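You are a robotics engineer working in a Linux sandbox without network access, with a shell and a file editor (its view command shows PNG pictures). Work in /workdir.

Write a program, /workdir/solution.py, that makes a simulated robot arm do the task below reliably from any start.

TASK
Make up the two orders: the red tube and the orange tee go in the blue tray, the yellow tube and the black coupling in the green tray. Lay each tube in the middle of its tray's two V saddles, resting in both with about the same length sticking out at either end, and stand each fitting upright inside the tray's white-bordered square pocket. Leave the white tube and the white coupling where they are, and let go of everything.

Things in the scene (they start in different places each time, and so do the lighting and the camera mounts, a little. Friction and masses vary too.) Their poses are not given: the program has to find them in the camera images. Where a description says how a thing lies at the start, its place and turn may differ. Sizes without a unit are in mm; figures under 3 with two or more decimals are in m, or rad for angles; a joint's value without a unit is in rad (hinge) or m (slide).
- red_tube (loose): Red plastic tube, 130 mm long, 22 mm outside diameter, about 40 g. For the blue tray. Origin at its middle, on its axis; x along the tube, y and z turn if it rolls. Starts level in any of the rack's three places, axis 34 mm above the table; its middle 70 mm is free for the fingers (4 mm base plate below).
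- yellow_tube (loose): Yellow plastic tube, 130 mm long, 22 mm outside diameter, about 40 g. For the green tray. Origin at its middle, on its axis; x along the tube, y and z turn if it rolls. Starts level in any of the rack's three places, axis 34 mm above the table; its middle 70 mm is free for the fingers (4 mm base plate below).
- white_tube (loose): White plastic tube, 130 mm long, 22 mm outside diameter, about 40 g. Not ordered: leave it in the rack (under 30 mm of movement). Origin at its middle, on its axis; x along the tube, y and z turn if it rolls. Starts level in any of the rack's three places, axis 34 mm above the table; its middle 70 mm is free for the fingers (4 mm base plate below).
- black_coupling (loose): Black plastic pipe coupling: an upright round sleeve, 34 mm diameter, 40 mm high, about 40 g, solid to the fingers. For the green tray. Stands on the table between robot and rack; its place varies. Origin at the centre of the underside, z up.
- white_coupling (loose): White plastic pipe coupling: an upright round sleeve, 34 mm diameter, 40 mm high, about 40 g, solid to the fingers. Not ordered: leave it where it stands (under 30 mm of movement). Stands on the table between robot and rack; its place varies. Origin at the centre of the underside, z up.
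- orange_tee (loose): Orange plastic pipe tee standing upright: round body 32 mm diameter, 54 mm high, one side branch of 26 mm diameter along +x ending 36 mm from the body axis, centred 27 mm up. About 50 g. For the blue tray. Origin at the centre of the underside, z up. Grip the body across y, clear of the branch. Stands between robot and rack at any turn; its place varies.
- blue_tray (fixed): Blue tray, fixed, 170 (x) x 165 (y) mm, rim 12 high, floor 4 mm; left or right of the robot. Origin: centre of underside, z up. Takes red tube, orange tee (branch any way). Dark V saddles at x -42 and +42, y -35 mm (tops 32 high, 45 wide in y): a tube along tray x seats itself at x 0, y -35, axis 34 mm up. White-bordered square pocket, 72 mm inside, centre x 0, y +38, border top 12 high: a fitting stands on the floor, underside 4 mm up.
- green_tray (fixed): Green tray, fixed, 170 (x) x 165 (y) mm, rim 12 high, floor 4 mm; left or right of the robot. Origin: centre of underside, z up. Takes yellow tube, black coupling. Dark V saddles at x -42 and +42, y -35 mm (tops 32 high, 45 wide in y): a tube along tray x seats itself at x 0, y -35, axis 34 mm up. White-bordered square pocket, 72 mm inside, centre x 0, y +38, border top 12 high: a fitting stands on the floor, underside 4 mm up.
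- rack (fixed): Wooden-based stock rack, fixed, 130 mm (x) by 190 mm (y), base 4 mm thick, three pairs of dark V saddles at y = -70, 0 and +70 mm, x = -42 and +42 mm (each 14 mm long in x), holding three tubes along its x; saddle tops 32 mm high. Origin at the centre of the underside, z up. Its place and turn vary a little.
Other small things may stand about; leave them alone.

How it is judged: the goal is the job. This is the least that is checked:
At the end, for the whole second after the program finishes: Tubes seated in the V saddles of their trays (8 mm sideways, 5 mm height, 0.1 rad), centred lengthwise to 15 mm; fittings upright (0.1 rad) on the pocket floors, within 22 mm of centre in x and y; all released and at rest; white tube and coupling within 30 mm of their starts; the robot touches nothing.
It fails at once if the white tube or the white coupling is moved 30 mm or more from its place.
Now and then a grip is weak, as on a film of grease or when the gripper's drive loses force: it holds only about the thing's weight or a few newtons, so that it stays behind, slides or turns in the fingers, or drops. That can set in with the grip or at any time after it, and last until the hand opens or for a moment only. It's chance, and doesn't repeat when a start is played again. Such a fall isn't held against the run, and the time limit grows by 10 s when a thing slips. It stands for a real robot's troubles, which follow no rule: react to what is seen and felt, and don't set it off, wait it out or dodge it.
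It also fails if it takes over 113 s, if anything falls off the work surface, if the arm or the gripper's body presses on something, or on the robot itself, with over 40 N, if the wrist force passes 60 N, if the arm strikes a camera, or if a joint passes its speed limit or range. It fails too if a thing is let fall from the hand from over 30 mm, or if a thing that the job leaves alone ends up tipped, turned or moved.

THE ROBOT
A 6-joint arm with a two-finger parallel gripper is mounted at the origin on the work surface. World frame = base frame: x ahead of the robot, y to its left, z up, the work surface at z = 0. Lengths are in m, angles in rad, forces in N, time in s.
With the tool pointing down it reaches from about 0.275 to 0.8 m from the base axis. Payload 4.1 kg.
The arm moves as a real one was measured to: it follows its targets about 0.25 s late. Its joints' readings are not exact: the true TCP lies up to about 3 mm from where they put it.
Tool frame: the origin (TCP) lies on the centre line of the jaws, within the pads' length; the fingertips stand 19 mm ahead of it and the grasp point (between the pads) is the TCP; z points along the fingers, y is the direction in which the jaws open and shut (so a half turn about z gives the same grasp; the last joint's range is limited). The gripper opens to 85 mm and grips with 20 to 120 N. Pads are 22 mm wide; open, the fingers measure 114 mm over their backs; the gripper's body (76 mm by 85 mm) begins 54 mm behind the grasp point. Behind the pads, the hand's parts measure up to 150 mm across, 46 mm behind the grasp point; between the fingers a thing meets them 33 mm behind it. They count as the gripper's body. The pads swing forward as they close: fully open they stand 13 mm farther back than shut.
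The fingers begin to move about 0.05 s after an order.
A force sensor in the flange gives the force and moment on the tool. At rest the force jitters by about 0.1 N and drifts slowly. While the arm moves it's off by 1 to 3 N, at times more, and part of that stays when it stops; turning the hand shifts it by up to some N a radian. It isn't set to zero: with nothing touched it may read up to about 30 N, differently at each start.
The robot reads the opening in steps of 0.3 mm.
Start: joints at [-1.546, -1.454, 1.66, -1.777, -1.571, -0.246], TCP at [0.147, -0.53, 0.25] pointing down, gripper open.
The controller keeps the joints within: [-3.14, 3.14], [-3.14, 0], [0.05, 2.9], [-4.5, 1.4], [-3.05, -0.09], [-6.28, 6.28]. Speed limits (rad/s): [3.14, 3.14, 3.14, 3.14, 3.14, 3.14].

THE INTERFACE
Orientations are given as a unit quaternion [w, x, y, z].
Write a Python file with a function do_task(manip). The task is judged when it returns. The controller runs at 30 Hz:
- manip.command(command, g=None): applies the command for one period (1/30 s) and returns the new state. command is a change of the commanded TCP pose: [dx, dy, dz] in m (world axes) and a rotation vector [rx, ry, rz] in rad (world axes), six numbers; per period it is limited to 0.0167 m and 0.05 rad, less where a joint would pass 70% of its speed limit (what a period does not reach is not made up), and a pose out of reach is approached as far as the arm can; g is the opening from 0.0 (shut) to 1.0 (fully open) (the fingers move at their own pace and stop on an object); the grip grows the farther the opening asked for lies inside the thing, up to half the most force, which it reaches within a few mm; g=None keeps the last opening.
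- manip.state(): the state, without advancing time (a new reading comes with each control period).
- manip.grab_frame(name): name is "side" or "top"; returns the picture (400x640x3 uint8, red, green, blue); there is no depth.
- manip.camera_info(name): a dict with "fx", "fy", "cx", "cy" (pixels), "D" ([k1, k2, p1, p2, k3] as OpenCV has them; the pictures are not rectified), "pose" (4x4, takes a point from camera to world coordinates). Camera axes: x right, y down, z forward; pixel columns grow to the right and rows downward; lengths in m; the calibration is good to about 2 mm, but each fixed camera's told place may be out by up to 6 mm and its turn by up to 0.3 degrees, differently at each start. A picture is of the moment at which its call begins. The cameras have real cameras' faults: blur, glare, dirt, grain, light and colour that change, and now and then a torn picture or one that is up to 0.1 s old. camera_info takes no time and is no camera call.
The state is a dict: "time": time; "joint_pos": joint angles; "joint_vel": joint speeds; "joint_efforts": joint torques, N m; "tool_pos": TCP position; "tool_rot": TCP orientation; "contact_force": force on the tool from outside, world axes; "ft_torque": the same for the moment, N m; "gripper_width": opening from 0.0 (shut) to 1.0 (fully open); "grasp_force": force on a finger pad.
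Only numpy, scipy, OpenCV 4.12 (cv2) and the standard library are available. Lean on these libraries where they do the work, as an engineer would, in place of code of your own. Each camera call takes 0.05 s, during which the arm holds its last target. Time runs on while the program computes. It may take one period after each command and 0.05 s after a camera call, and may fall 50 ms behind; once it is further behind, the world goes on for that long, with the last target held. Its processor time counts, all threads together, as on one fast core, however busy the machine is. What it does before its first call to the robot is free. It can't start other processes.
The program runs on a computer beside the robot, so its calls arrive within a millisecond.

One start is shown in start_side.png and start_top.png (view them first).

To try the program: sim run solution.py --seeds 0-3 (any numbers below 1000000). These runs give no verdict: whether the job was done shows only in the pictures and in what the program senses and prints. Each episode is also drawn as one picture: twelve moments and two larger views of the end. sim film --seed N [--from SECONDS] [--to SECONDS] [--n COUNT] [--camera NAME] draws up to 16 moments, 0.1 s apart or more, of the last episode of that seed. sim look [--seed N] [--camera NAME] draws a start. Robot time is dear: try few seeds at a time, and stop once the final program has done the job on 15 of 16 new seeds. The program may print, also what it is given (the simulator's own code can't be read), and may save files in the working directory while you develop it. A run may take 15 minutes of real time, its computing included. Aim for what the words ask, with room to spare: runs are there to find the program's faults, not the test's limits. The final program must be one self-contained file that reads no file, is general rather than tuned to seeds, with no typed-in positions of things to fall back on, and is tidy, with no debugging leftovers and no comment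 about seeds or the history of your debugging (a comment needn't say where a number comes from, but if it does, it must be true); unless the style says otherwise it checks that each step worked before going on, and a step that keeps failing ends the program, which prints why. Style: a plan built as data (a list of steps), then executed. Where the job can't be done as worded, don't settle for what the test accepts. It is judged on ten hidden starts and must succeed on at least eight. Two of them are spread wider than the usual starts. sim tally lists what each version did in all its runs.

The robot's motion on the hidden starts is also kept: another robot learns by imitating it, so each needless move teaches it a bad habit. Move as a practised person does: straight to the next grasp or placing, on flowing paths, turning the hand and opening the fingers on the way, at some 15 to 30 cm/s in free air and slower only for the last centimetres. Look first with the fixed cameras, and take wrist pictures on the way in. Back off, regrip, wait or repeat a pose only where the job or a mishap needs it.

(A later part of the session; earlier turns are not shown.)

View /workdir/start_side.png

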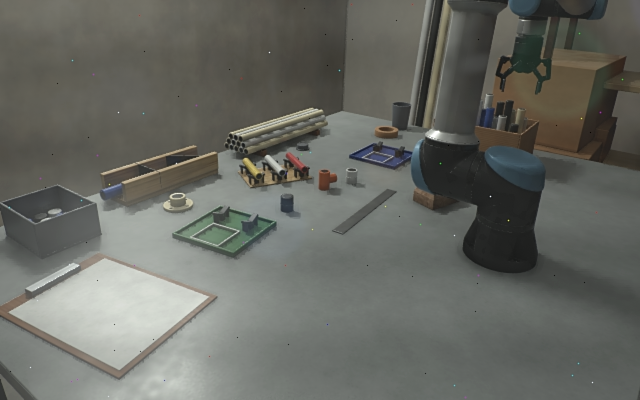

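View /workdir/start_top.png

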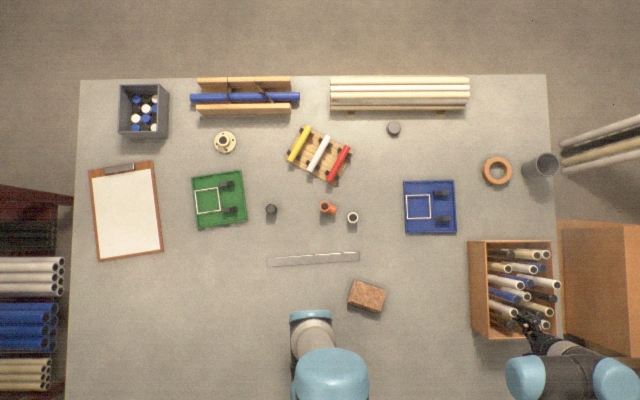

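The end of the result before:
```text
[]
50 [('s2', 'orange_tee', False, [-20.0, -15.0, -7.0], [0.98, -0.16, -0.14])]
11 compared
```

```bash
cd /workdir && python3 - <<'EOF'
import pickle
log,fr,info,scs=pickle.load(open('logs/s2.pkl','rb'));print(len(fr)//6,[(a,b//6) for a,b,c in scs]);open('/tmp/k','w').write(str(len(fr)//6-1))
EOF
cat hook5.py; python3 rl.py s2:$(cat /tmp/k):ora
```

View /workdir/z.png

```text
2 [('pick orange_tee', 1), ('place orange_tee', 1), ('pick red_tube', 1), ('place red_tube', 1), ('pick black_coupling', 1), ('place black_coupling', 1), ('pick yellow_tube', 1), ('place yellow_tube', 1), ('inspect orders', 1)]
_pl=Job.place
def _p(self,step):
    try: return _pl(self,replace(step,pos=step.pos-(.018 if 'tube' in step.name else .024)*Z,result=step.result))
    except StepFailed as e:
        if 'early' not in str(e): raise
Job.place=_p
s2:1:ora [462.4 377.1  24.1] [ 97.8 -15.8 -13.9] [ 12.7  96.9 -21. ] 1.68s
```

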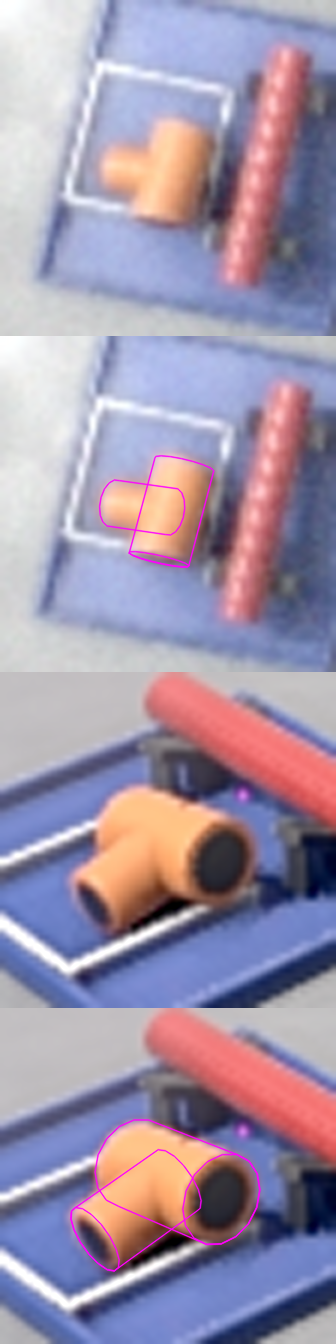

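```bash
cd /workdir && python3 - <<'EOF'
from ed import rep,between
rep('''def raised(thing, camera, rise):''','''def seems_fallen(views, fitting, scene):
    """Whether the views are explained clearly better if a fitting, taken to be standing, lies on its side."""
    middle = fitting.pos - (HEIGHT[fitting.kind] - DIAMETER[fitting.kind]) / 2 * Z
    poses = [replace(fitting, pos=middle, rot=rot) for rot in attitudes(fitting.kind) if rot.apply(Z)[2] < 0.1]
    lying = fit(views, likeliest(views, poses, scene), scene, PLANAR, margin=5)
    patches = [Patch(view, [fitting, lying], scene) for view in views]
    return np.mean([patch.cost(fitting) / patch.cost(lying) for patch in patches])


def raised(thing, camera, rise):''')
EOF
cat > ts5.py <<'EOF'
from aug import *
import rl
def q(vs,t,sc):
    o=[]
    for w in(vs,vs[:1],vs[1:]):
        if min(V.exposure(v,t) for v in w)<.7:o.append(np.nan);continue
        s=V.fit(w,t,sc.values(),V.SLIDE if t.kind=='coupling' else V.PLANAR);t0=time.process_time();o.append(round(float(V.seems_fallen(w,s,sc.values())),2))
    return o
def h(f):
    log,fr,info,scs=pickle.load(open(f,'rb'));o=[];at=rl.load(f)
    jobs={(b//6,a.split()[1]) for a,b,c in scs if a.startswith('recover') and a.split()[1] in('orange_tee','black_coupling') and b+6<=len(fr)}
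    jobs|={(b//6,n) for a,b,c in scs if a.startswith('inspect') and b+6<=len(fr) for n in('orange_tee','black_coupling')}
    for k,n in sorted(jobs):
        vs,sc=at(k)
        try:t=V.relocate(vs,sc[n],sc.values(),sc[n]) if V.exposure(vs[0],sc[n])>.7 else sc[n]
        except V.StepFailed:continue
        u=t if V.standing(t) else V.replace(t,pos=np.r_[t.pos[:2],V.HEIGHT[t.kind]/2+.003],rot=V.turn(t.yaw))
        o.append((bool(V.standing(t)),n[:3],f[5:-4],k,q(vs,u,sc)))
    return o
def g(s):
    j=V.Job(M(load(s,0)[0]));j.survey(None);vs=j.look();return [q(vs,j.scene[n],j.scene) for n in('orange_tee','black_coupling')]
if __name__=='__main__':
    P=Pool(4);R=sorted(sum(P.map(h,sorted(glob.glob('logs/[ds]*.pkl'))),[]))
    [print(r) for r in R if not r[0] or np.nanmax(r[4]+[0])>.9];print(sum(r[0] for r in R),'standing')
    print(np.nanpercentile(np.array(P.map(g,S)),[50,90,97,100],axis=0).round(2).reshape(4,-1).tolist())
EOF
python3 ts5.py
```

```text
(False, 'bla', 'd6', 1, [1.47, 1.13, 1.89])
(False, 'bla', 's10', 3, [1.71, 1.86, 3.18])
(False, 'bla', 's6', 1, [1.66, 1.01, 2.19])
(False, 'ora', 'd6', 6, [1.36, 1.57, 1.34])
(False, 'ora', 'd6', 8, [1.37, 1.59, 1.31])
(False, 'ora', 'd6', 9, [1.39, 1.63, 1.34])
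(False, 'ora', 's10', 1, [2.53, 2.44, 3.42])
(False, 'ora', 's2', 1, [1.75, 1.71, 1.23])
(False, 'ora', 's9', 1, [2.31, 1.64, 1.68])
(True, 'bla', 'd4', 1, [nan, nan, 1.13])
(True, 'bla', 's10', 4, [0.83, 0.53, 1.18])
(True, 'bla', 's100', 1, [nan, nan, 1.07])
(True, 'bla', 's4', 1, [nan, nan, 1.13])
(True, 'ora', 'd4', 3, [nan, nan, 1.26])
(True, 'ora', 's4', 3, [nan, nan, 1.26])
(True, 'ora', 's400', 1, [nan, nan, 1.08])
(True, 'ora', 's6', 3, [0.67, 0.51, 1.02])
46 standing
[[0.47, 0.4, 0.63, 0.58, 0.66, 0.66], [0.63, 0.49, 0.95, 0.72, 0.81, 0.77], [0.71, 0.54, 1.04, 0.77, 0.86, 0.83], [0.75, 0.72, 1.17, 0.85, 0.94, 0.99]]
```

```bash
cd /workdir && python3 - <<'EOF'
from ed import rep
rep('patch.cost(lying) for patch in patches])','patch.cost(lying) for patch in patches]) > 1.2')
rep('''    return seen if colour > 0.1 and shape > 0.2 else None
''','''    if colour < 0.1 or shape < 0.2 or (standing(seen) and seems_fallen(views, seen, scene)):
        return None
    return seen
''')
EOF
awk 'length>120{print FNR}' solution.py; grep -n -i "seed\|debug\|DBG\|open(\|pickle\|TODO" solution.py; sed -n '/^def confirm/,/^def hovering/p;/def review/,$p' solution.py; md5sum solution.py; sim run solution.py --seeds 700-703 | grep -v drawn; python3 ends.py 700 701 702 703
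```

View /workdir/z.png

```text
def confirm(views, thing, scene):
    """The thing's pose if it can be seen about where it is believed to be, else None."""
    views = [view for view in views if exposure(view, thing) > 0.7]
    if not views:
        return None
    seen = fit(views, thing, scene, SLIDE if thing.kind == "coupling" else PLANAR)
    colour = max(cv2.mean(view.likeness(thing.colour), silhouette(view, [seen]))[0] for view in views)
    shape = max(Patch(view, [seen], scene).explained(seen) for view in views)
    if colour < 0.1 or shape < 0.2 or (standing(seen) and seems_fallen(views, seen, scene)):
        return None
    return seen


def seems_fallen(views, fitting, scene):
    """Whether the views are explained clearly better if a fitting, taken to be standing, lies on its side."""
    middle = fitting.pos - (HEIGHT[fitting.kind] - DIAMETER[fitting.kind]) / 2 * Z
    poses = [replace(fitting, pos=middle, rot=rot) for rot in attitudes(fitting.kind) if rot.apply(Z)[2] < 0.1]
    lying = fit(views, likeliest(views, poses, scene), scene, PLANAR, margin=5)
    patches = [Patch(view, [fitting, lying], scene) for view in views]
    return np.mean([patch.cost(fitting) / patch.cost(lying) for patch in patches]) > 1.2


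def raised(thing, camera, rise):
    """A thing moved higher along a camera's line of sight."""
    sight = camera.pos - thing.pos
    return replace(thing, pos=thing.pos + rise * sight / sight[2])


def attitudes(kind):
    """Orientations that cover the ways in which a fitting can come to rest, upright ones first."""
    yaws = np.arange(12) * np.pi / 6
    if kind == "coupling":
        angles = [(0, 0, 0)] + list(product(yaws[:6], [np.pi / 2], [0])) + list(product(yaws, (0.5, 1.1), [0]))
    else:
        angles = list(product(yaws, [0], [0])) + list(product(yaws, (0.5, 1.15), yaws[::3]))
        angles += product(yaws[:6], [np.pi / 2], np.arange(8) * np.pi / 4)
    return list(Rotation.from_euler("ZYZ", angles))


def over_saddles(tube, scene):
    """Whether a level tube lies along a pair of saddles and reaches over both."""
    return any((np.abs(holder.to_local(tube.pos)[:2] - (0, y)) < (0.022, 0.008)).all()
               and abs(tube.axis @ holder.rot.apply(X)) > np.cos(0.1)
               for holder in scene for y in {"tray": [SEAT[1]], "rack": RACK_PLACES}.get(holder.kind, []))


def relocate_tube(views, lost, scene, weight):
    """A tube that is seen over a pair of saddles must be seated in them. Elsewhere its height has to be fitted."""
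    top = views[0]
    (_, match), = search(top, lost.name, TUBE_RADIUS, np.arange(18) * np.pi / 18, weight=weight)
    seated = fit([top], raised(match, top.camera, SEAT[2] - TUBE_RADIUS), scene, PLANAR)
    if over_saddles(seated, scene):
        return seated
    poses = [raised(match, top.camera, rise).moved(np.r_[0, 0, 0, match.rot.apply(pitch * Y)])
             for rise in np.arange(0, 0.06, 0.007) for pitch in (0, -0.15, 0.15, -0.3, 0.3)]
    return fit(views, fit(views, likeliest(views, poses, scene), scene, LEVEL), scene, FREE)


def relocate_fitting(views, lost, scene, weight, last_rest):
    """Find a lump of the right colour first, and then the attitude that fits it."""
    top, side = views
    weight = weight * np.maximum(standing_out(side, lost.colour, 0.02), standing_out(side, lost.colour, 0.065) / 2)
    matches = search(top, lost.colour + "_lump", 0.018, [0], 4, weight=weight)
    others, rated = [thing for thing in scene if thing.name != lost.name], []
    for score, match in matches:
        if score >= 0.3 * matches[0][0]:
            lump = likeliest(views, [raised(match, top.camera, rise) for rise in np.arange(0, 0.06, 0.007)], others)
            lump = fit(views, lump, others, SHIFT, margin=5)
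            rated.append((np.sqrt(abs(score)) * credibility(views, lump, others), lump.pos))
    _, middle = max(rated, key=lambda item: item[0], default=(0, lost.pos))
    off_centre = (0.006 if lost.kind == "tee" else 0) * X
    poses = [replace(lost, pos=middle - rot.apply(off_centre), rot=rot) for rot in attitudes(lost.kind)]
    patches = [Patch(view, poses[::4], others) for view in views]

    def misfit(pose):
        return np.prod([patch.cost(pose) for patch in patches])

    def refined(starts, freedoms):
        fitted = [fit(views, pose, others, freedoms, margin=4) for pose in starts]
        return min((raised(pose, top.camera, -hovering(pose, others)) for pose in fitted), key=misfit)

    def resting(options, height):
        return min((raised(pose, top.camera, height + FLOOR / 2 - pose.pos[2]) for pose in options), key=misfit)

    poses.sort(key=misfit)
    on_end = [pose for pose in poses if standing(pose)]
    on_side = [pose for pose in poses if abs(pose.axis[2]) < 0.1]
    starts = [resting(on_end, HEIGHT[lost.kind] / 2)]
    starts += [pose for pose in (lost, last_rest) if standing(pose) and np.linalg.norm(pose.pos - middle) < 0.04]
    upright = refined(starts, PLANAR)
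    if lost.kind == "tee":
        upright = settle_tee(views, upright, others)
    upright = refined([upright, on_end[0]], LEVEL)
    fallen = refined(poses[:3] + [resting(on_side, DIAMETER[lost.kind] / 2)], FREE)
    return upright if standing(fallen) or misfit(upright) < 1.15 * misfit(fallen) else fallen


def relocate(views, lost, scene, last_rest):
    """Find a loose thing again, however it lies, favouring the places where it was lost and last at rest."""
    def near(pose, reach):
        return 1 / (1 + (np.linalg.norm(GRID - pose.pos[:2], axis=-1) / reach) ** 2)

    if lost.kind == "tube":
        thing = relocate_tube(views, lost, scene, near(lost, 0.5) + near(last_rest, 0.02))
    else:
        thing = relocate_fitting(views, lost, scene, near(lost, 0.25) + near(last_rest, 0.02), last_rest)
    require(max(Patch(view, [thing], scene).explained(thing) for view in views), 0.3, lost.name)
    return raised(thing, views[0].camera, -hovering(thing, scene))


def hovering(thing, scene):
    def review(self):
        """Look at the loose things and correct what is believed about them."""
        views, scene, missing = self.look(), self.scene, []
        for name, thing in scene.items():
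            if thing.kind not in DIAMETER:
                continue
            if name in self.doubtful:
                missing.append(name)
            elif name not in ORDERS:
                if exposure(views[0], thing) > 0.9:
                    scene[name] = fit(views, thing, scene.values(), SLIDE, margin=5)
            elif any(exposure(view, thing) > 0.7 for view in views):
                seen = confirm(views, thing, scene.values())
                if seen is None or not (delivered(seen, scene[ORDERS[name]]) or unmoved(seen, thing)):
                    missing.append(name)
        self.doubtful.update(missing)
        for name in missing:
            views = self.find_again(name, views)

    def find_again(self, name, views):
        """Take a clear look at a thing until it is seen to lie still; gives the latest views."""
        expected = [self.scene[name], self.last_rests.get(name, self.scene[name])]
        for attempt in range(5):
            before, viewpoint = self.scene[name], self.arm.pos
            self.uncover(before.pos)
            if attempt or self.arm.pos is not viewpoint:
                views = self.look()
            thing = self.scene[name] = relocate(views, before, self.scene.values(), expected[1])
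            if standing(thing) or np.linalg.norm(thing.pos - before.pos) < 0.003:
                break
        if thing.kind != "tube":
            far = all(np.linalg.norm(thing.pos - pose.pos) > 0.03 for pose in expected)
            if not standing(thing) or (far and thing.kind == "tee"):
                self.toppled.add(name)
            guess = thing.axis @ (Z if abs(thing.axis[2]) > 0.7 else self.top_guess)
            sign = top_sign(views, thing) if name in self.toppled else 0
            if (sign or guess) < 0:
                self.scene[name] = replace(thing, rot=thing.rot * Rotation.from_rotvec(np.pi * X))
        self.doubtful.discard(name)
        self.strayed.add(name)
        return views

    def recover(self, step):
        """Get the hand clear and see how things lie after a mishap."""
        if self.arm.state["grasp_force"] > 0.5:
            self.arm.release(min(self.arm.opening + 0.02, FULL_OPENING))
        if step.name in ORDERS:
            self.doubtful.add(step.name)
            self.uncover(self.scene[step.name].pos)
        self.review()


def execute(job, plan):
    """Carry out the steps in turn. A failed step is followed by a recovery and a new plan."""
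    actions = {"survey": job.survey, "pick": job.pick, "place": job.place, "drag": job.drag,
               "inspect": job.inspect, "recover": job.recover}
    failures, handlings = Counter(), Counter()
    while plan:
        step = plan.pop(0)
        handlings[step.name] += step.action in ("pick", "drag")
        if handlings[step.name] > MAX_HANDLINGS:
            raise StepFailed(f"the {step.name} is still not in place after {MAX_HANDLINGS} grasps")
        try:
            actions[step.action](step)
            if step.action in ("survey", "recover"):
                plan = job.plan()
        except StepFailed as failure:
            print(f"{step.action} {step.name}: {failure}")
            failures[step.name] += 1
            if failures[step.name] >= MAX_FAILURES:
                raise StepFailed(f"{step.action} {step.name} keeps failing: {failure}") from failure
            plan = [Step("recover", step.name) if job.scene else step]


def do_task(manip):
    try:
        execute(Job(manip), [Step("survey")])
        print("Both orders are made up.")
    except StepFailed as failure:
        print(f"Stopped: {failure}")
aa6feb4fd5d844df8db161d0f6343951  solution.py
seed 700: ran (31.32 s, 1.62 s of it while the program computed)
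  peaks (forces smoothed over 0.04 s; joint_speed as a share of its limit): {'wrist_N': 15.19, 'joint_speed': 0.39}
  printed:
    Both orders are made up.
seed 701: ran (29.1 s, 1.53 s of it while the program computed)
  peaks (forces smoothed over 0.04 s; joint_speed as a share of its limit): {'wrist_N': 15.18, 'joint_speed': 0.45}
  printed:
    Both orders are made up.
seed 702: ran (29.72 s, 1.48 s of it while the program computed)
  peaks (forces smoothed over 0.04 s; joint_speed as a share of its limit): {'wrist_N': 12.06, 'joint_speed': 0.35}
  printed:
    Both orders are made up.
seed 703: ran (34.97 s, 3.23 s of it while the program computed)
  peaks (forces smoothed over 0.04 s; joint_speed as a share of its limit): {'wrist_N': 11.46, 'joint_speed': 0.44}
  printed:
    place red_tube: it was not felt to touch down
    place orange_tee: it was not felt to touch down
    Both orders are made up.
4 run
```

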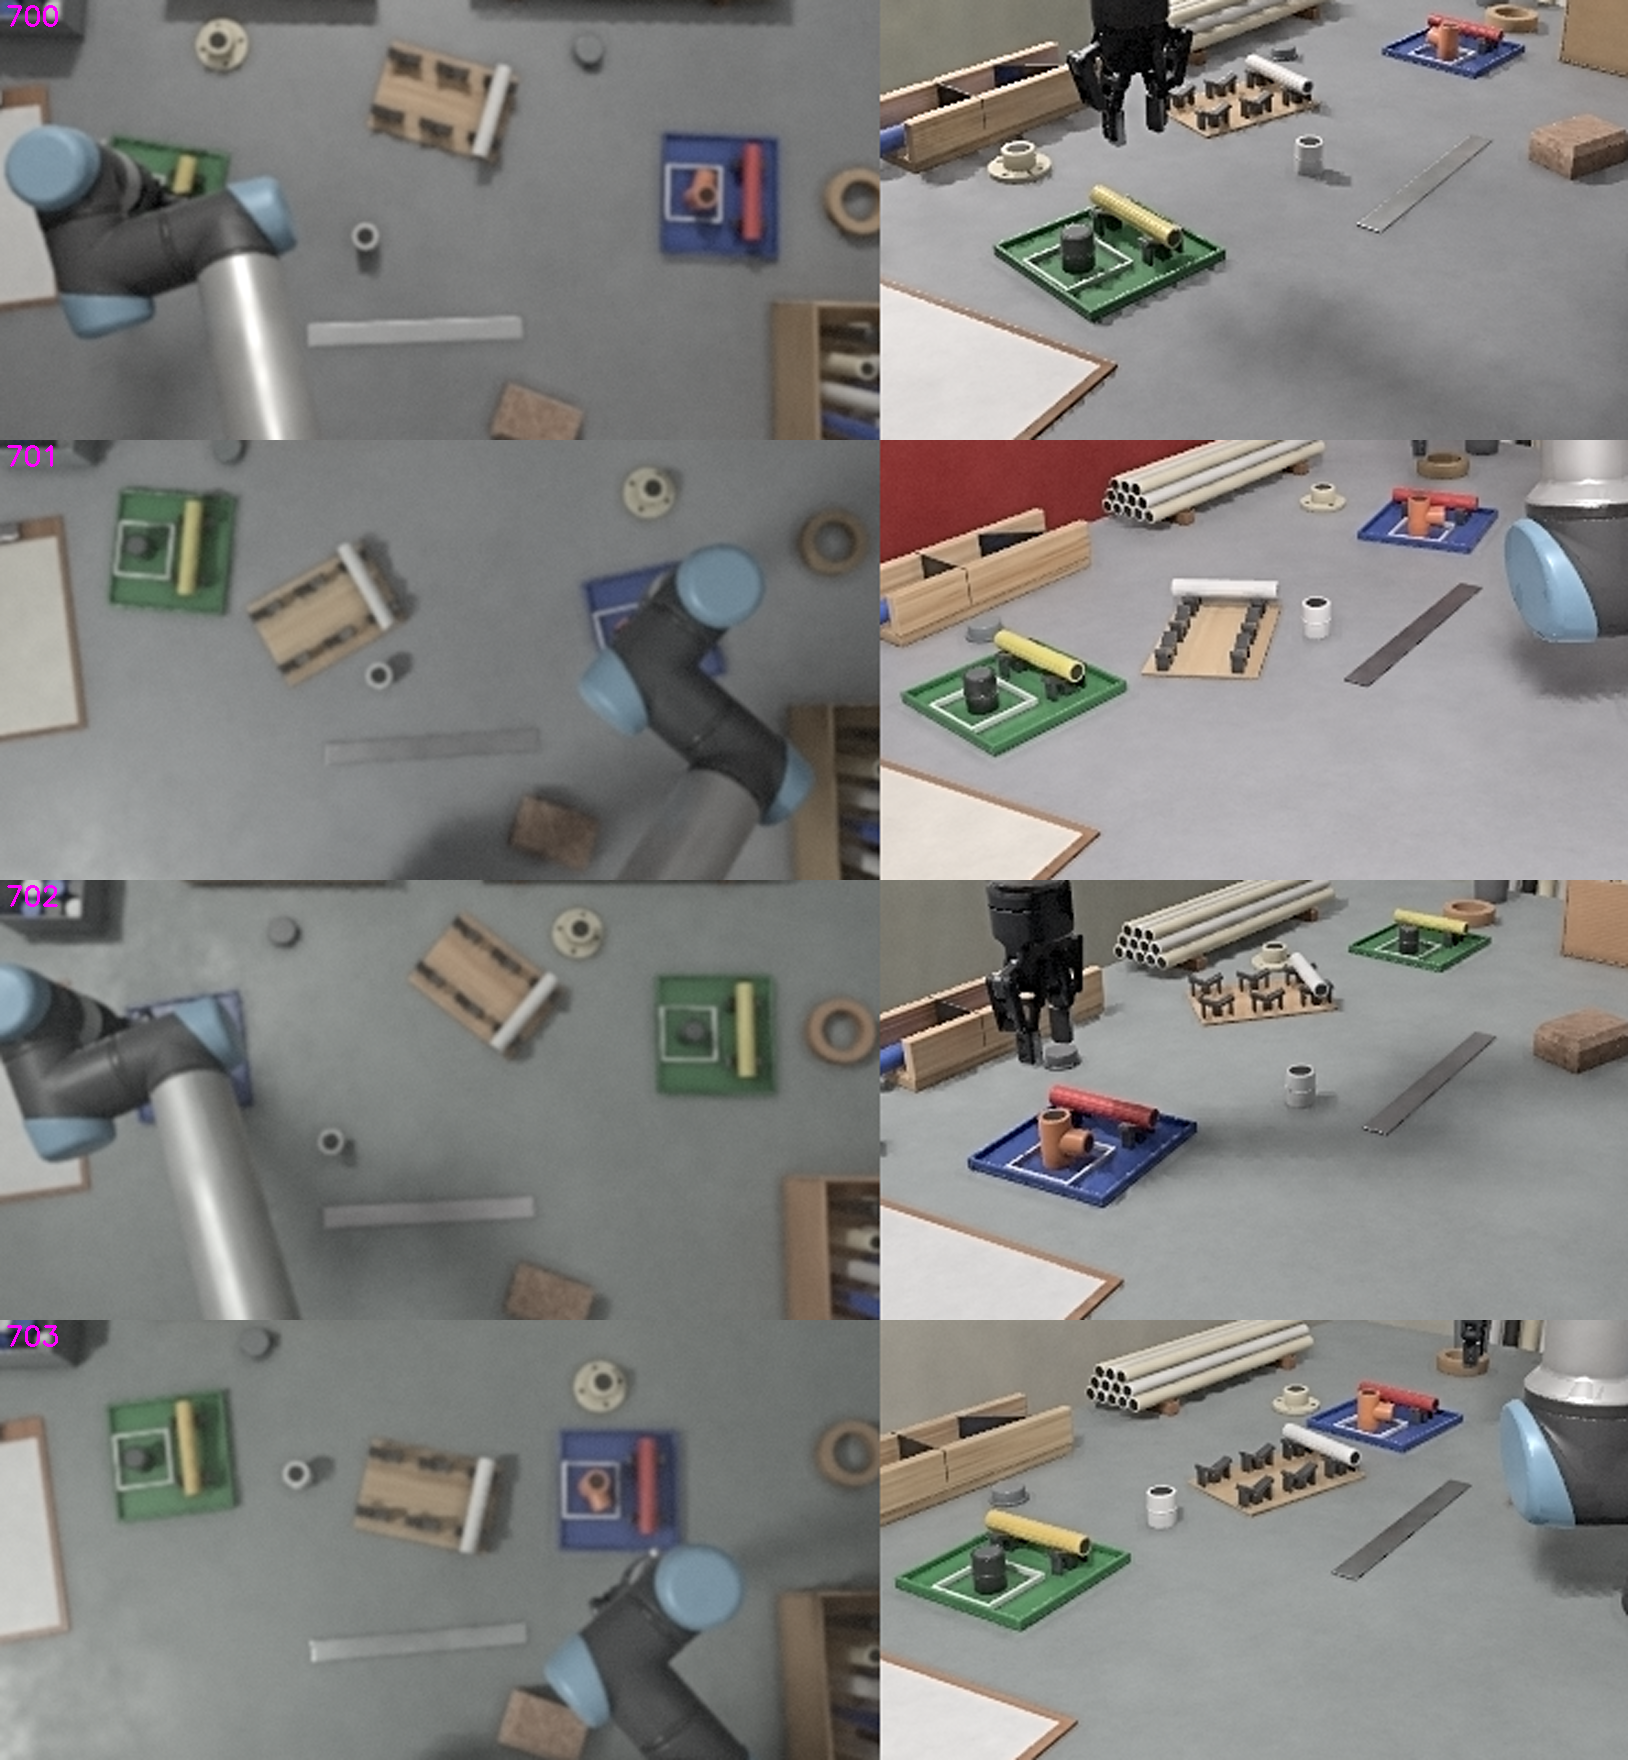

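```bash
cd /workdir && sim run solution.py --seeds 704-707 | grep -v drawn; python3 ends.py 704 705 706 707
```

View /workdir/z.png

```text
seed 704: ran (36.49 s, 1.99 s of it while the program computed)
  peaks (forces smoothed over 0.04 s; joint_speed as a share of its limit): {'wrist_N': 13.21, 'joint_speed': 0.48}
  printed:
    place red_tube: it slipped out of the fingers
    Both orders are made up.
seed 705: ran (41.93 s, 3.02 s of it while the program computed)
  peaks (forces smoothed over 0.04 s; joint_speed as a share of its limit): {'wrist_N': 19.28, 'joint_speed': 0.24}
  printed:
    place yellow_tube: it slipped out of the fingers
    place black_coupling: it slipped out of the fingers
    Both orders are made up.
seed 706: ran (28.59 s, 1.52 s of it while the program computed)
  peaks (forces smoothed over 0.04 s; joint_speed as a share of its limit): {'wrist_N': 16.68, 'joint_speed': 0.55}
  printed:
    Both orders are made up.
seed 707: ran (29.16 s, 1.49 s of it while the program computed)
  peaks (forces smoothed over 0.04 s; joint_speed as a share of its limit): {'wrist_N': 15.24, 'joint_speed': 0.32}
  printed:
    Both orders are made up.
4 run
```

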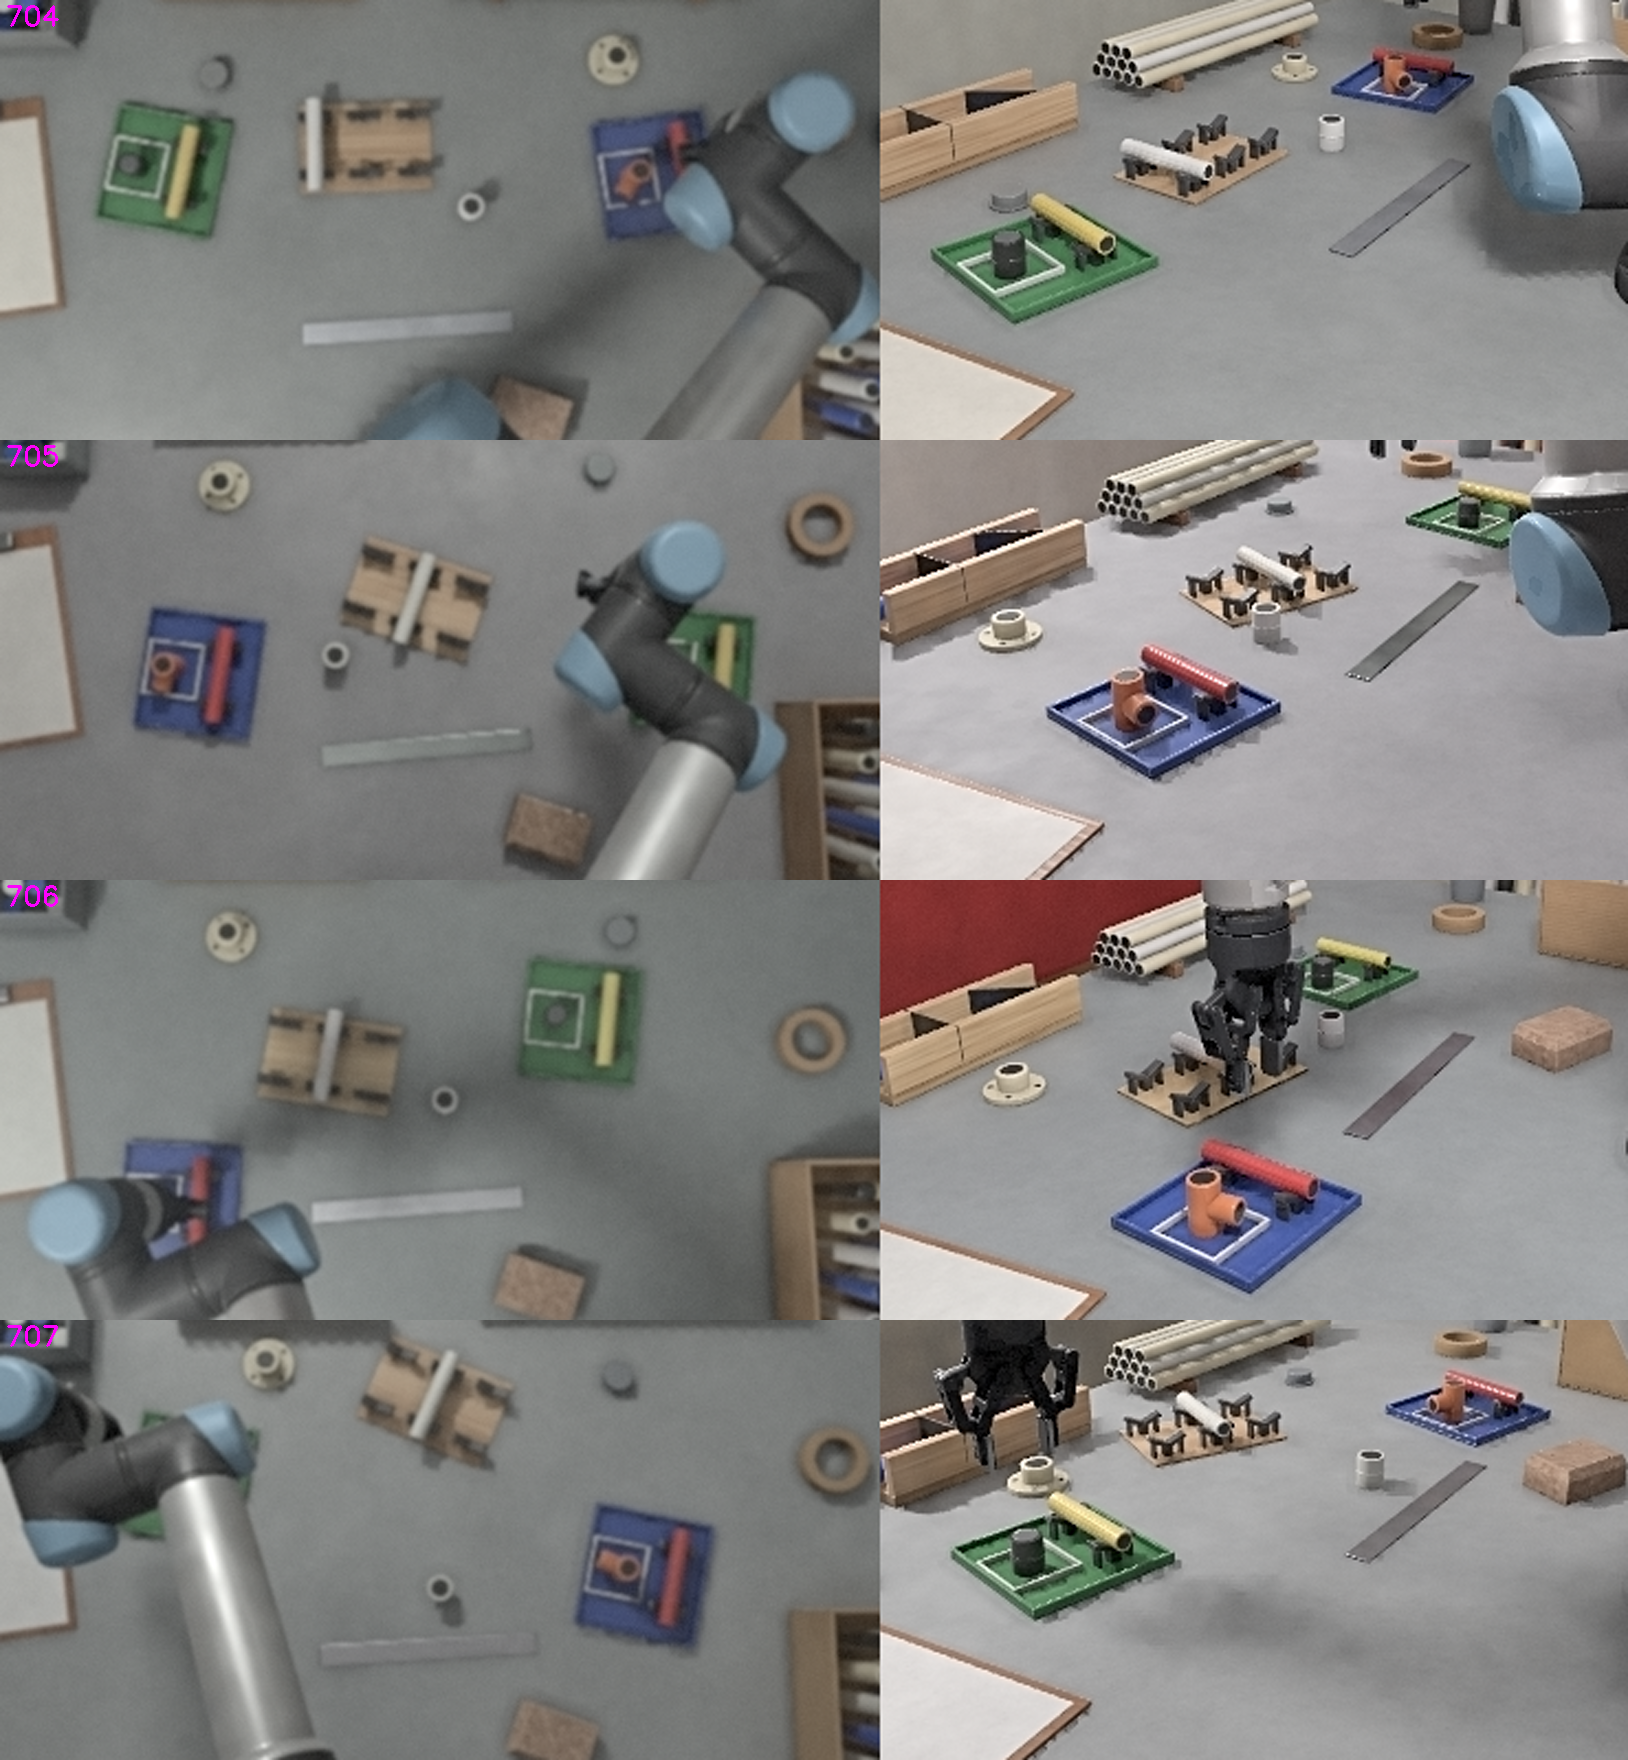

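```bash
cd /workdir && sim film --seed 705 --from 27 --to 36 --n 4 --camera top; sim run solution.py --seeds 708-711 | grep -v drawn; python3 ends.py 708 709 710 711; cp $(ls -t pics/part_*_705.png | head -1) z705.png
```

View /workdir/z705.png

View /workdir/z.png

```text
picture: /workdir/pics/part_8_705.png
seed 708: ran (30.15 s, 1.48 s of it while the program computed)
  peaks (forces smoothed over 0.04 s; joint_speed as a share of its limit): {'wrist_N': 19.02, 'joint_speed': 0.35}
  printed:
    Both orders are made up.
seed 709: ran (29.34 s, 1.61 s of it while the program computed)
  peaks (forces smoothed over 0.04 s; joint_speed as a share of its limit): {'wrist_N': 17.7, 'joint_speed': 0.46}
  printed:
    Both orders are made up.
seed 710: ran (31.02 s, 1.69 s of it while the program computed)
  peaks (forces smoothed over 0.04 s; joint_speed as a share of its limit): {'wrist_N': 18.83, 'joint_speed': 0.39}
  printed:
    Both orders are made up.
seed 711: ran (29.91 s, 1.51 s of it while the program computed)
  peaks (forces smoothed over 0.04 s; joint_speed as a share of its limit): {'wrist_N': 20.83, 'joint_speed': 0.31}
  printed:
    Both orders are made up.
4 run
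```

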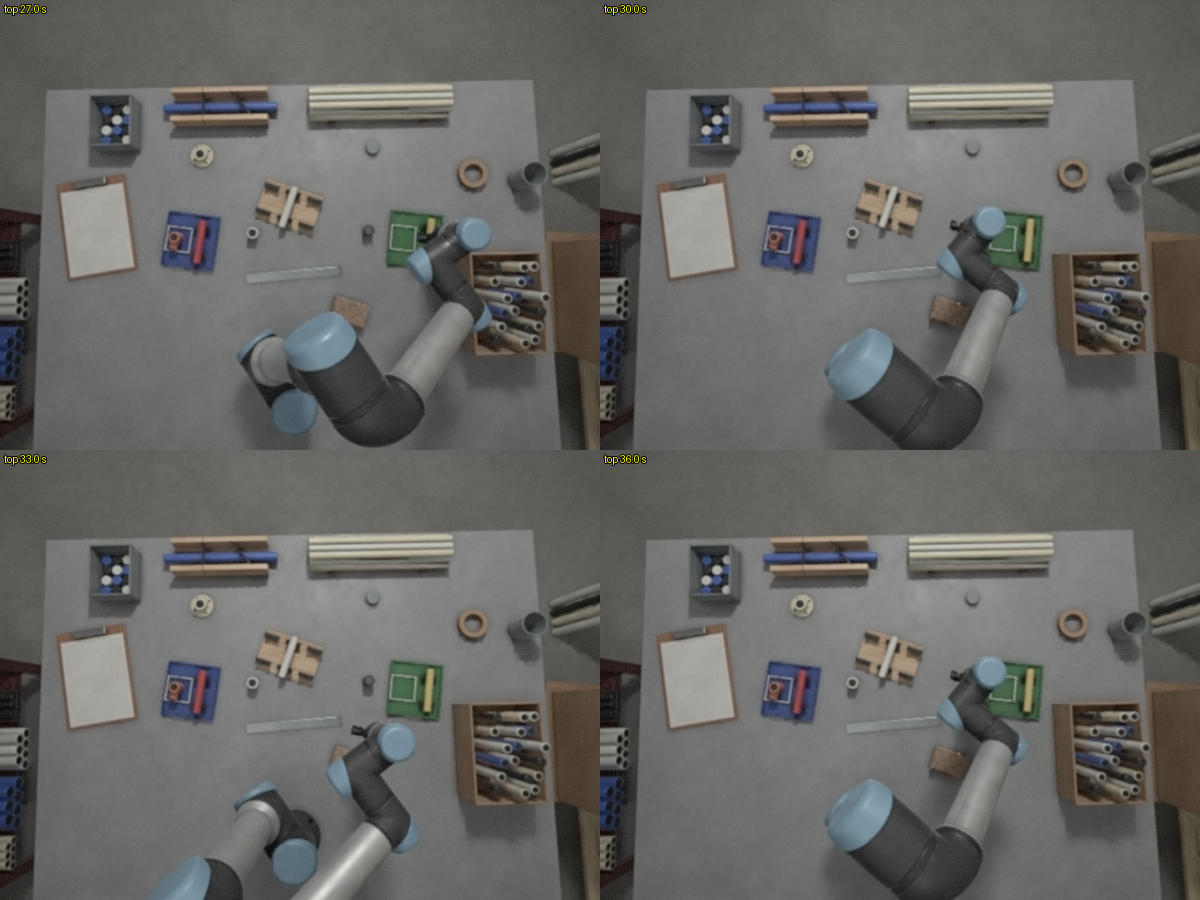

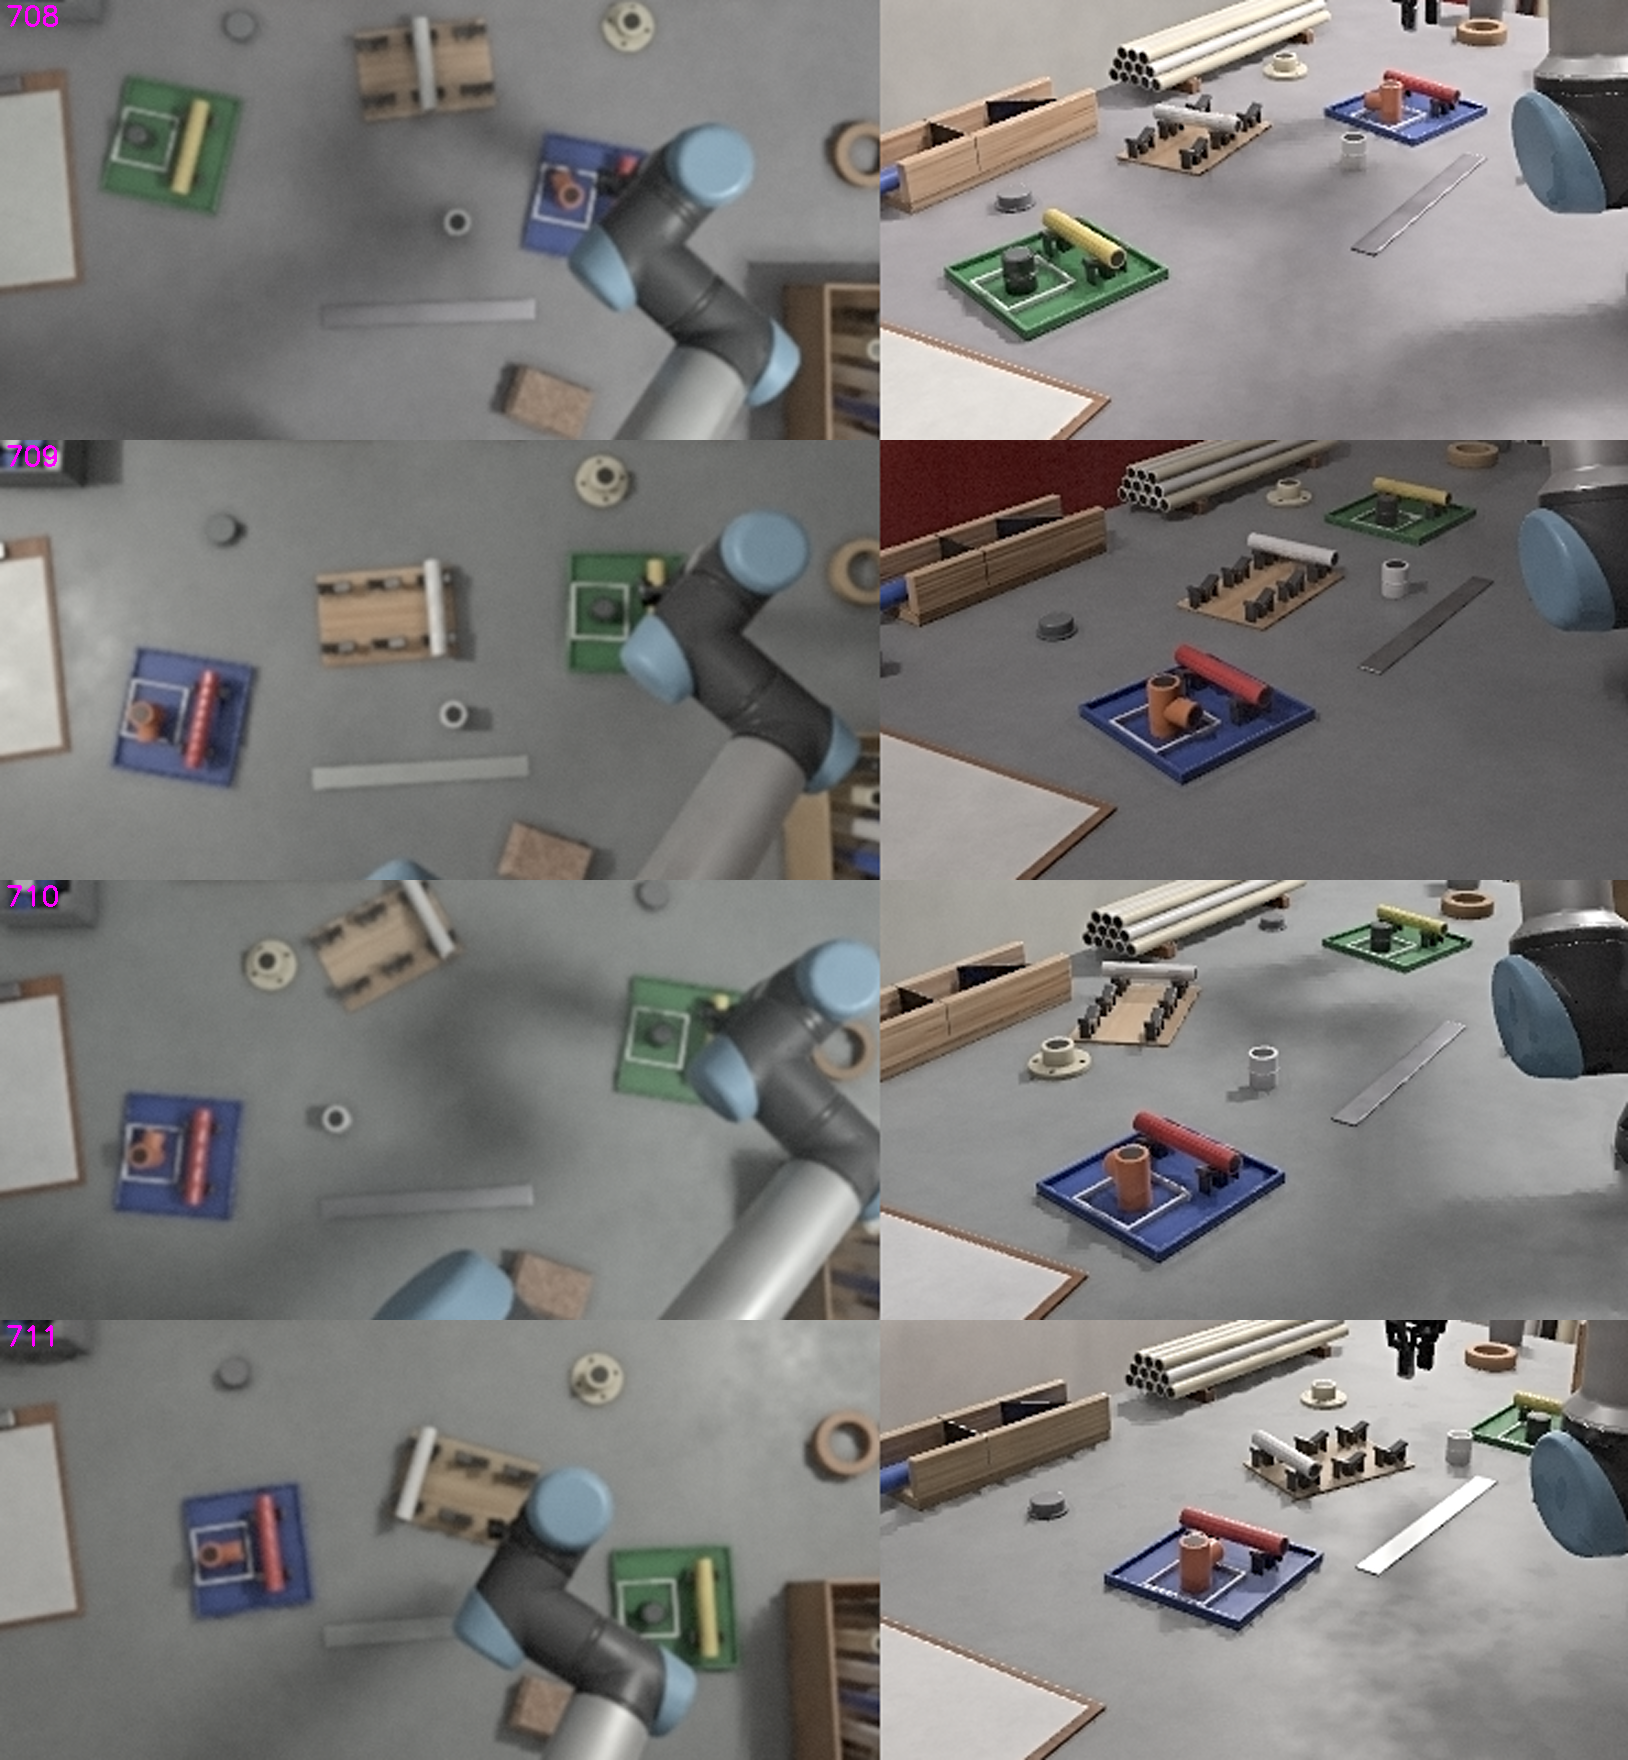

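```bash
cd /workdir && sim run solution.py --seeds 712-715 | grep -v drawn; python3 ends.py 712 713 714 715; md5sum solution.py; sim tally | tail -16
```

View /workdir/z.png

```text
seed 712: ran (26.58 s, 1.45 s of it while the program computed)
  peaks (forces smoothed over 0.04 s; joint_speed as a share of its limit): {'wrist_N': 15.99, 'joint_speed': 0.33}
  printed:
    Both orders are made up.
seed 713: ran (37.73 s, 2.63 s of it while the program computed)
  peaks (forces smoothed over 0.04 s; joint_speed as a share of its limit): {'wrist_N': 14.69, 'joint_speed': 0.51}
  printed:
    place yellow_tube: it was not felt to touch down
    place black_coupling: it slipped out of the fingers
    Both orders are made up.
seed 714: ran (26.54 s, 1.54 s of it while the program computed)
  peaks (forces smoothed over 0.04 s; joint_speed as a share of its limit): {'wrist_N': 16.97, 'joint_speed': 0.49}
  printed:
    Both orders are made up.
seed 715: ran (31.77 s, 1.83 s of it while the program computed)
  peaks (forces smoothed over 0.04 s; joint_speed as a share of its limit): {'wrist_N': 16.35, 'joint_speed': 0.23}
  printed:
    Both orders are made up.
4 run
aa6feb4fd5d844df8db161d0f6343951  solution.py
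versions 1-15: 140 runs
version 16, dev.py: 1 runs, on seeds 56; peak wrist force 28 N, highest fall 10 mm, largest shift of a thing to be left alone 0 mm
version 17, dev.py: 1 runs, on seeds 56; peak wrist force 39 N, highest fall 8 mm, largest shift of a thing to be left alone 0 mm
version 18, solution.py: 4 runs, on seeds 100-103; peak wrist force 16 N, highest fall 0 mm, largest shift of a thing to be left alone 0 mm
version 19, dev.py: 2 runs, on seeds 100,200; peak wrist force 19 N, highest fall 0 mm, largest shift of a thing to be left alone 0 mm
version 20, solution.py: 8 runs, on seeds 200-207; peak wrist force 85 N, highest fall 0 mm, largest shift of a thing to be left alone 1 mm
version 21, solution.py: 8 runs, on seeds 400-407; peak wrist force 24 N, highest fall 0 mm, largest shift of a thing to be left alone 0 mm
version 22, dev.py: 2 runs, on seeds 400,405; peak wrist force 18 N, highest fall 0 mm, largest shift of a thing to be left alone 0 mm
version 23, solution.py: 4 runs, on seeds 500-503; peak wrist force 19 N, highest fall 0 mm, largest shift of a thing to be left alone 0 mm
version 24, dev.py: 1 runs, on seeds 501; peak wrist force 14 N, highest fall 0 mm, largest shift of a thing to be left alone 0 mm
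version 25, solution.py: 12 runs, on seeds 600-611; peak wrist force 24 N, highest fall 1 mm, largest shift of a thing to be left alone 0 mm
version 26, dev.py: 1 runs, on seeds 610; peak wrist force 18 N, highest fall 0 mm, largest shift of a thing to be left alone 0 mm
version 27, solution.py as it stands: 16 runs, on seeds 700-715; peak wrist force 21 N, highest fall 1 mm, largest shift of a thing to be left alone 0 mm
```

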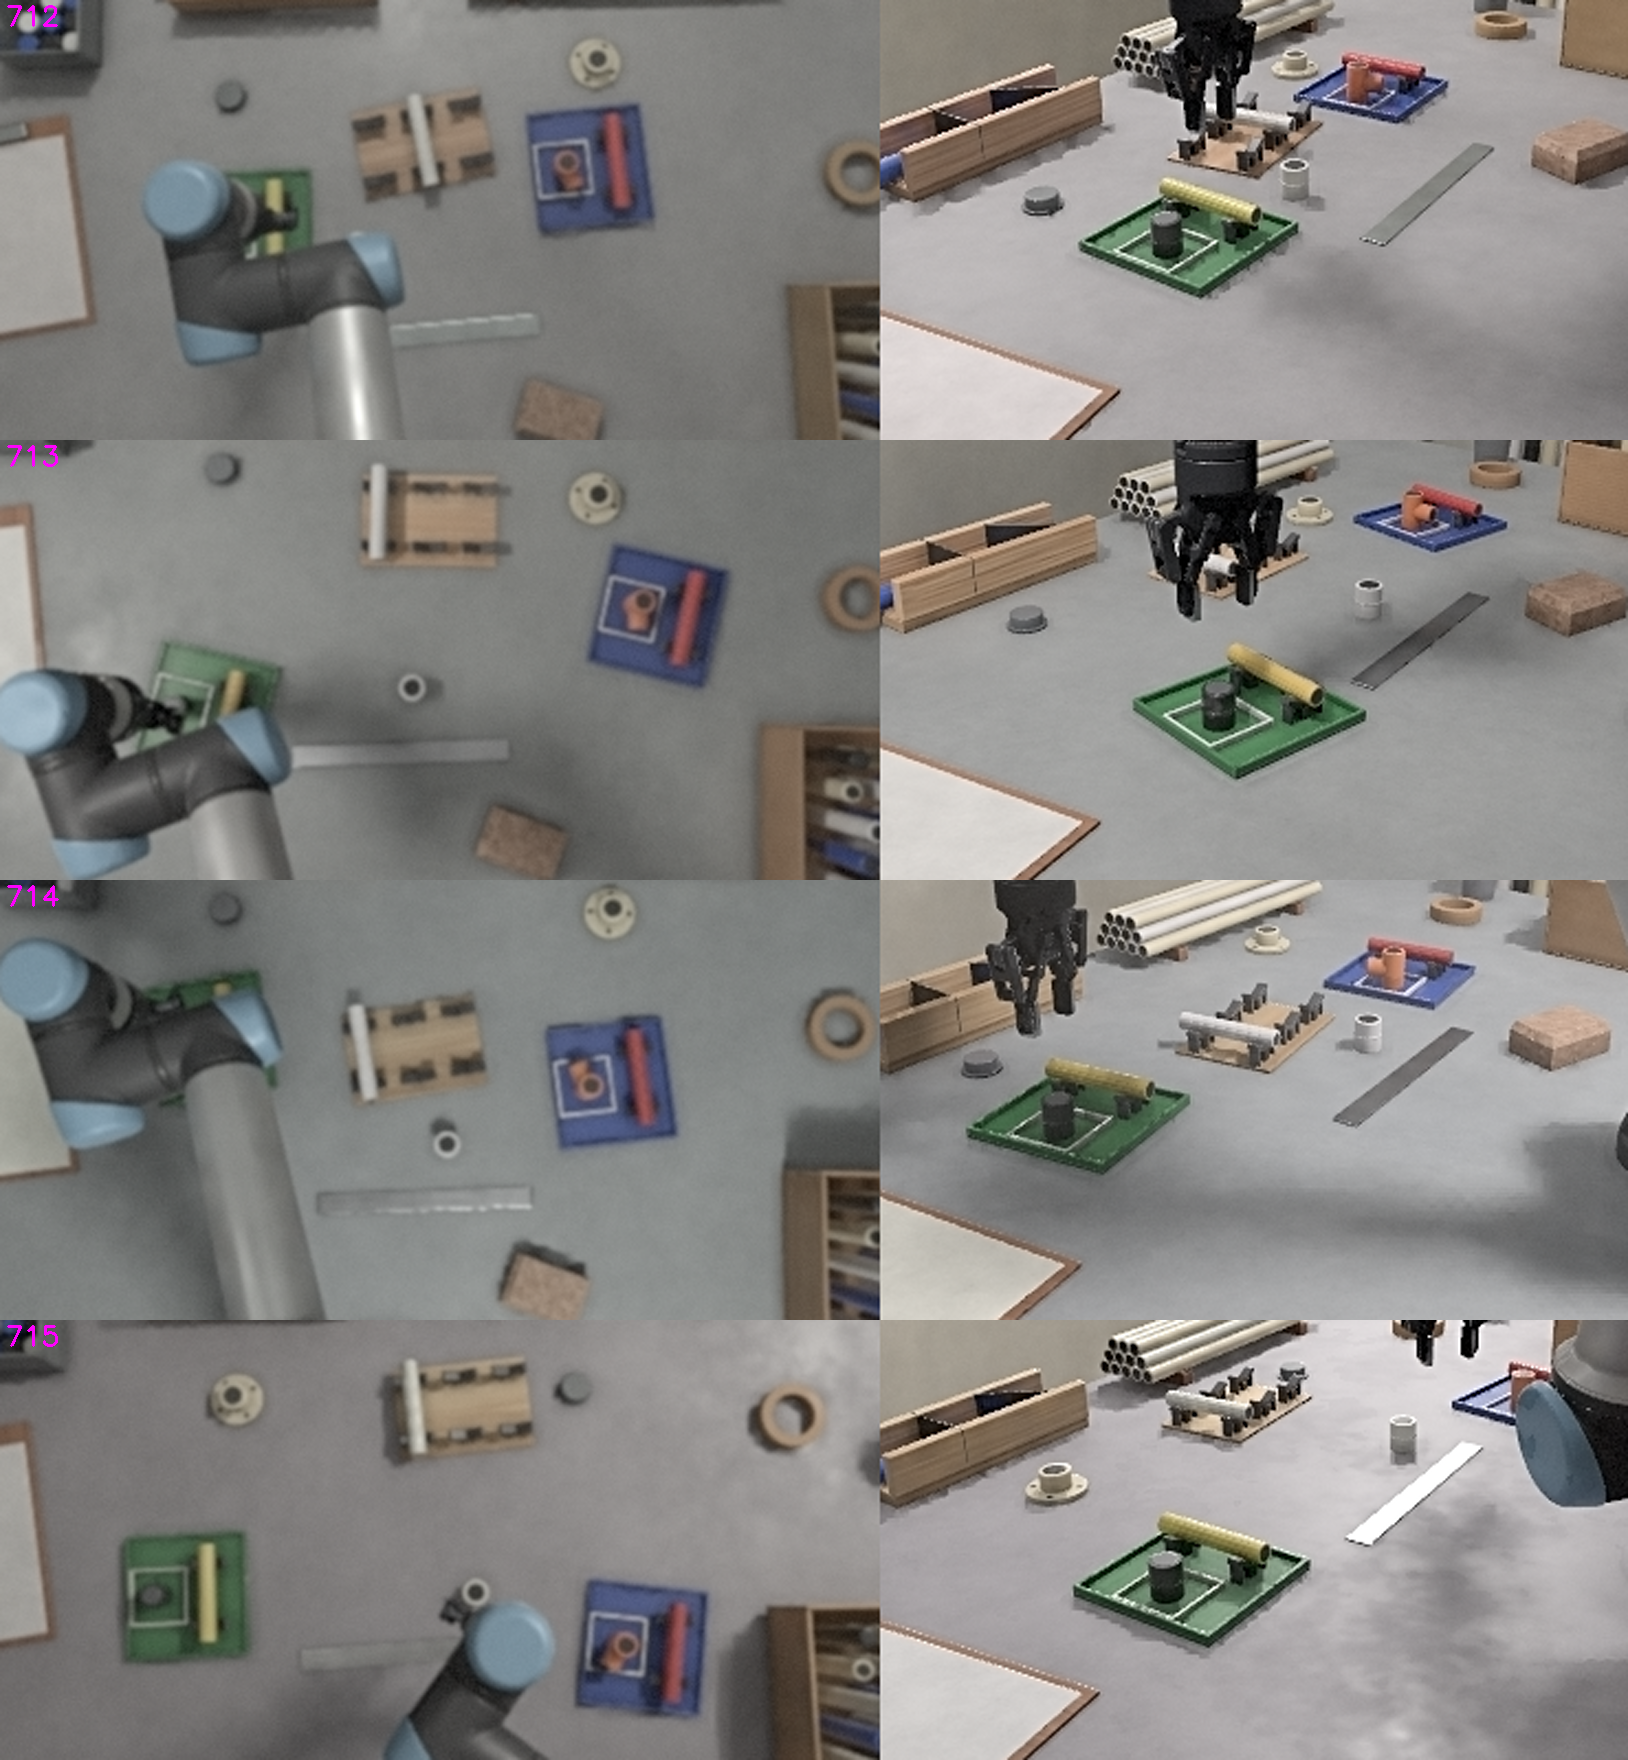

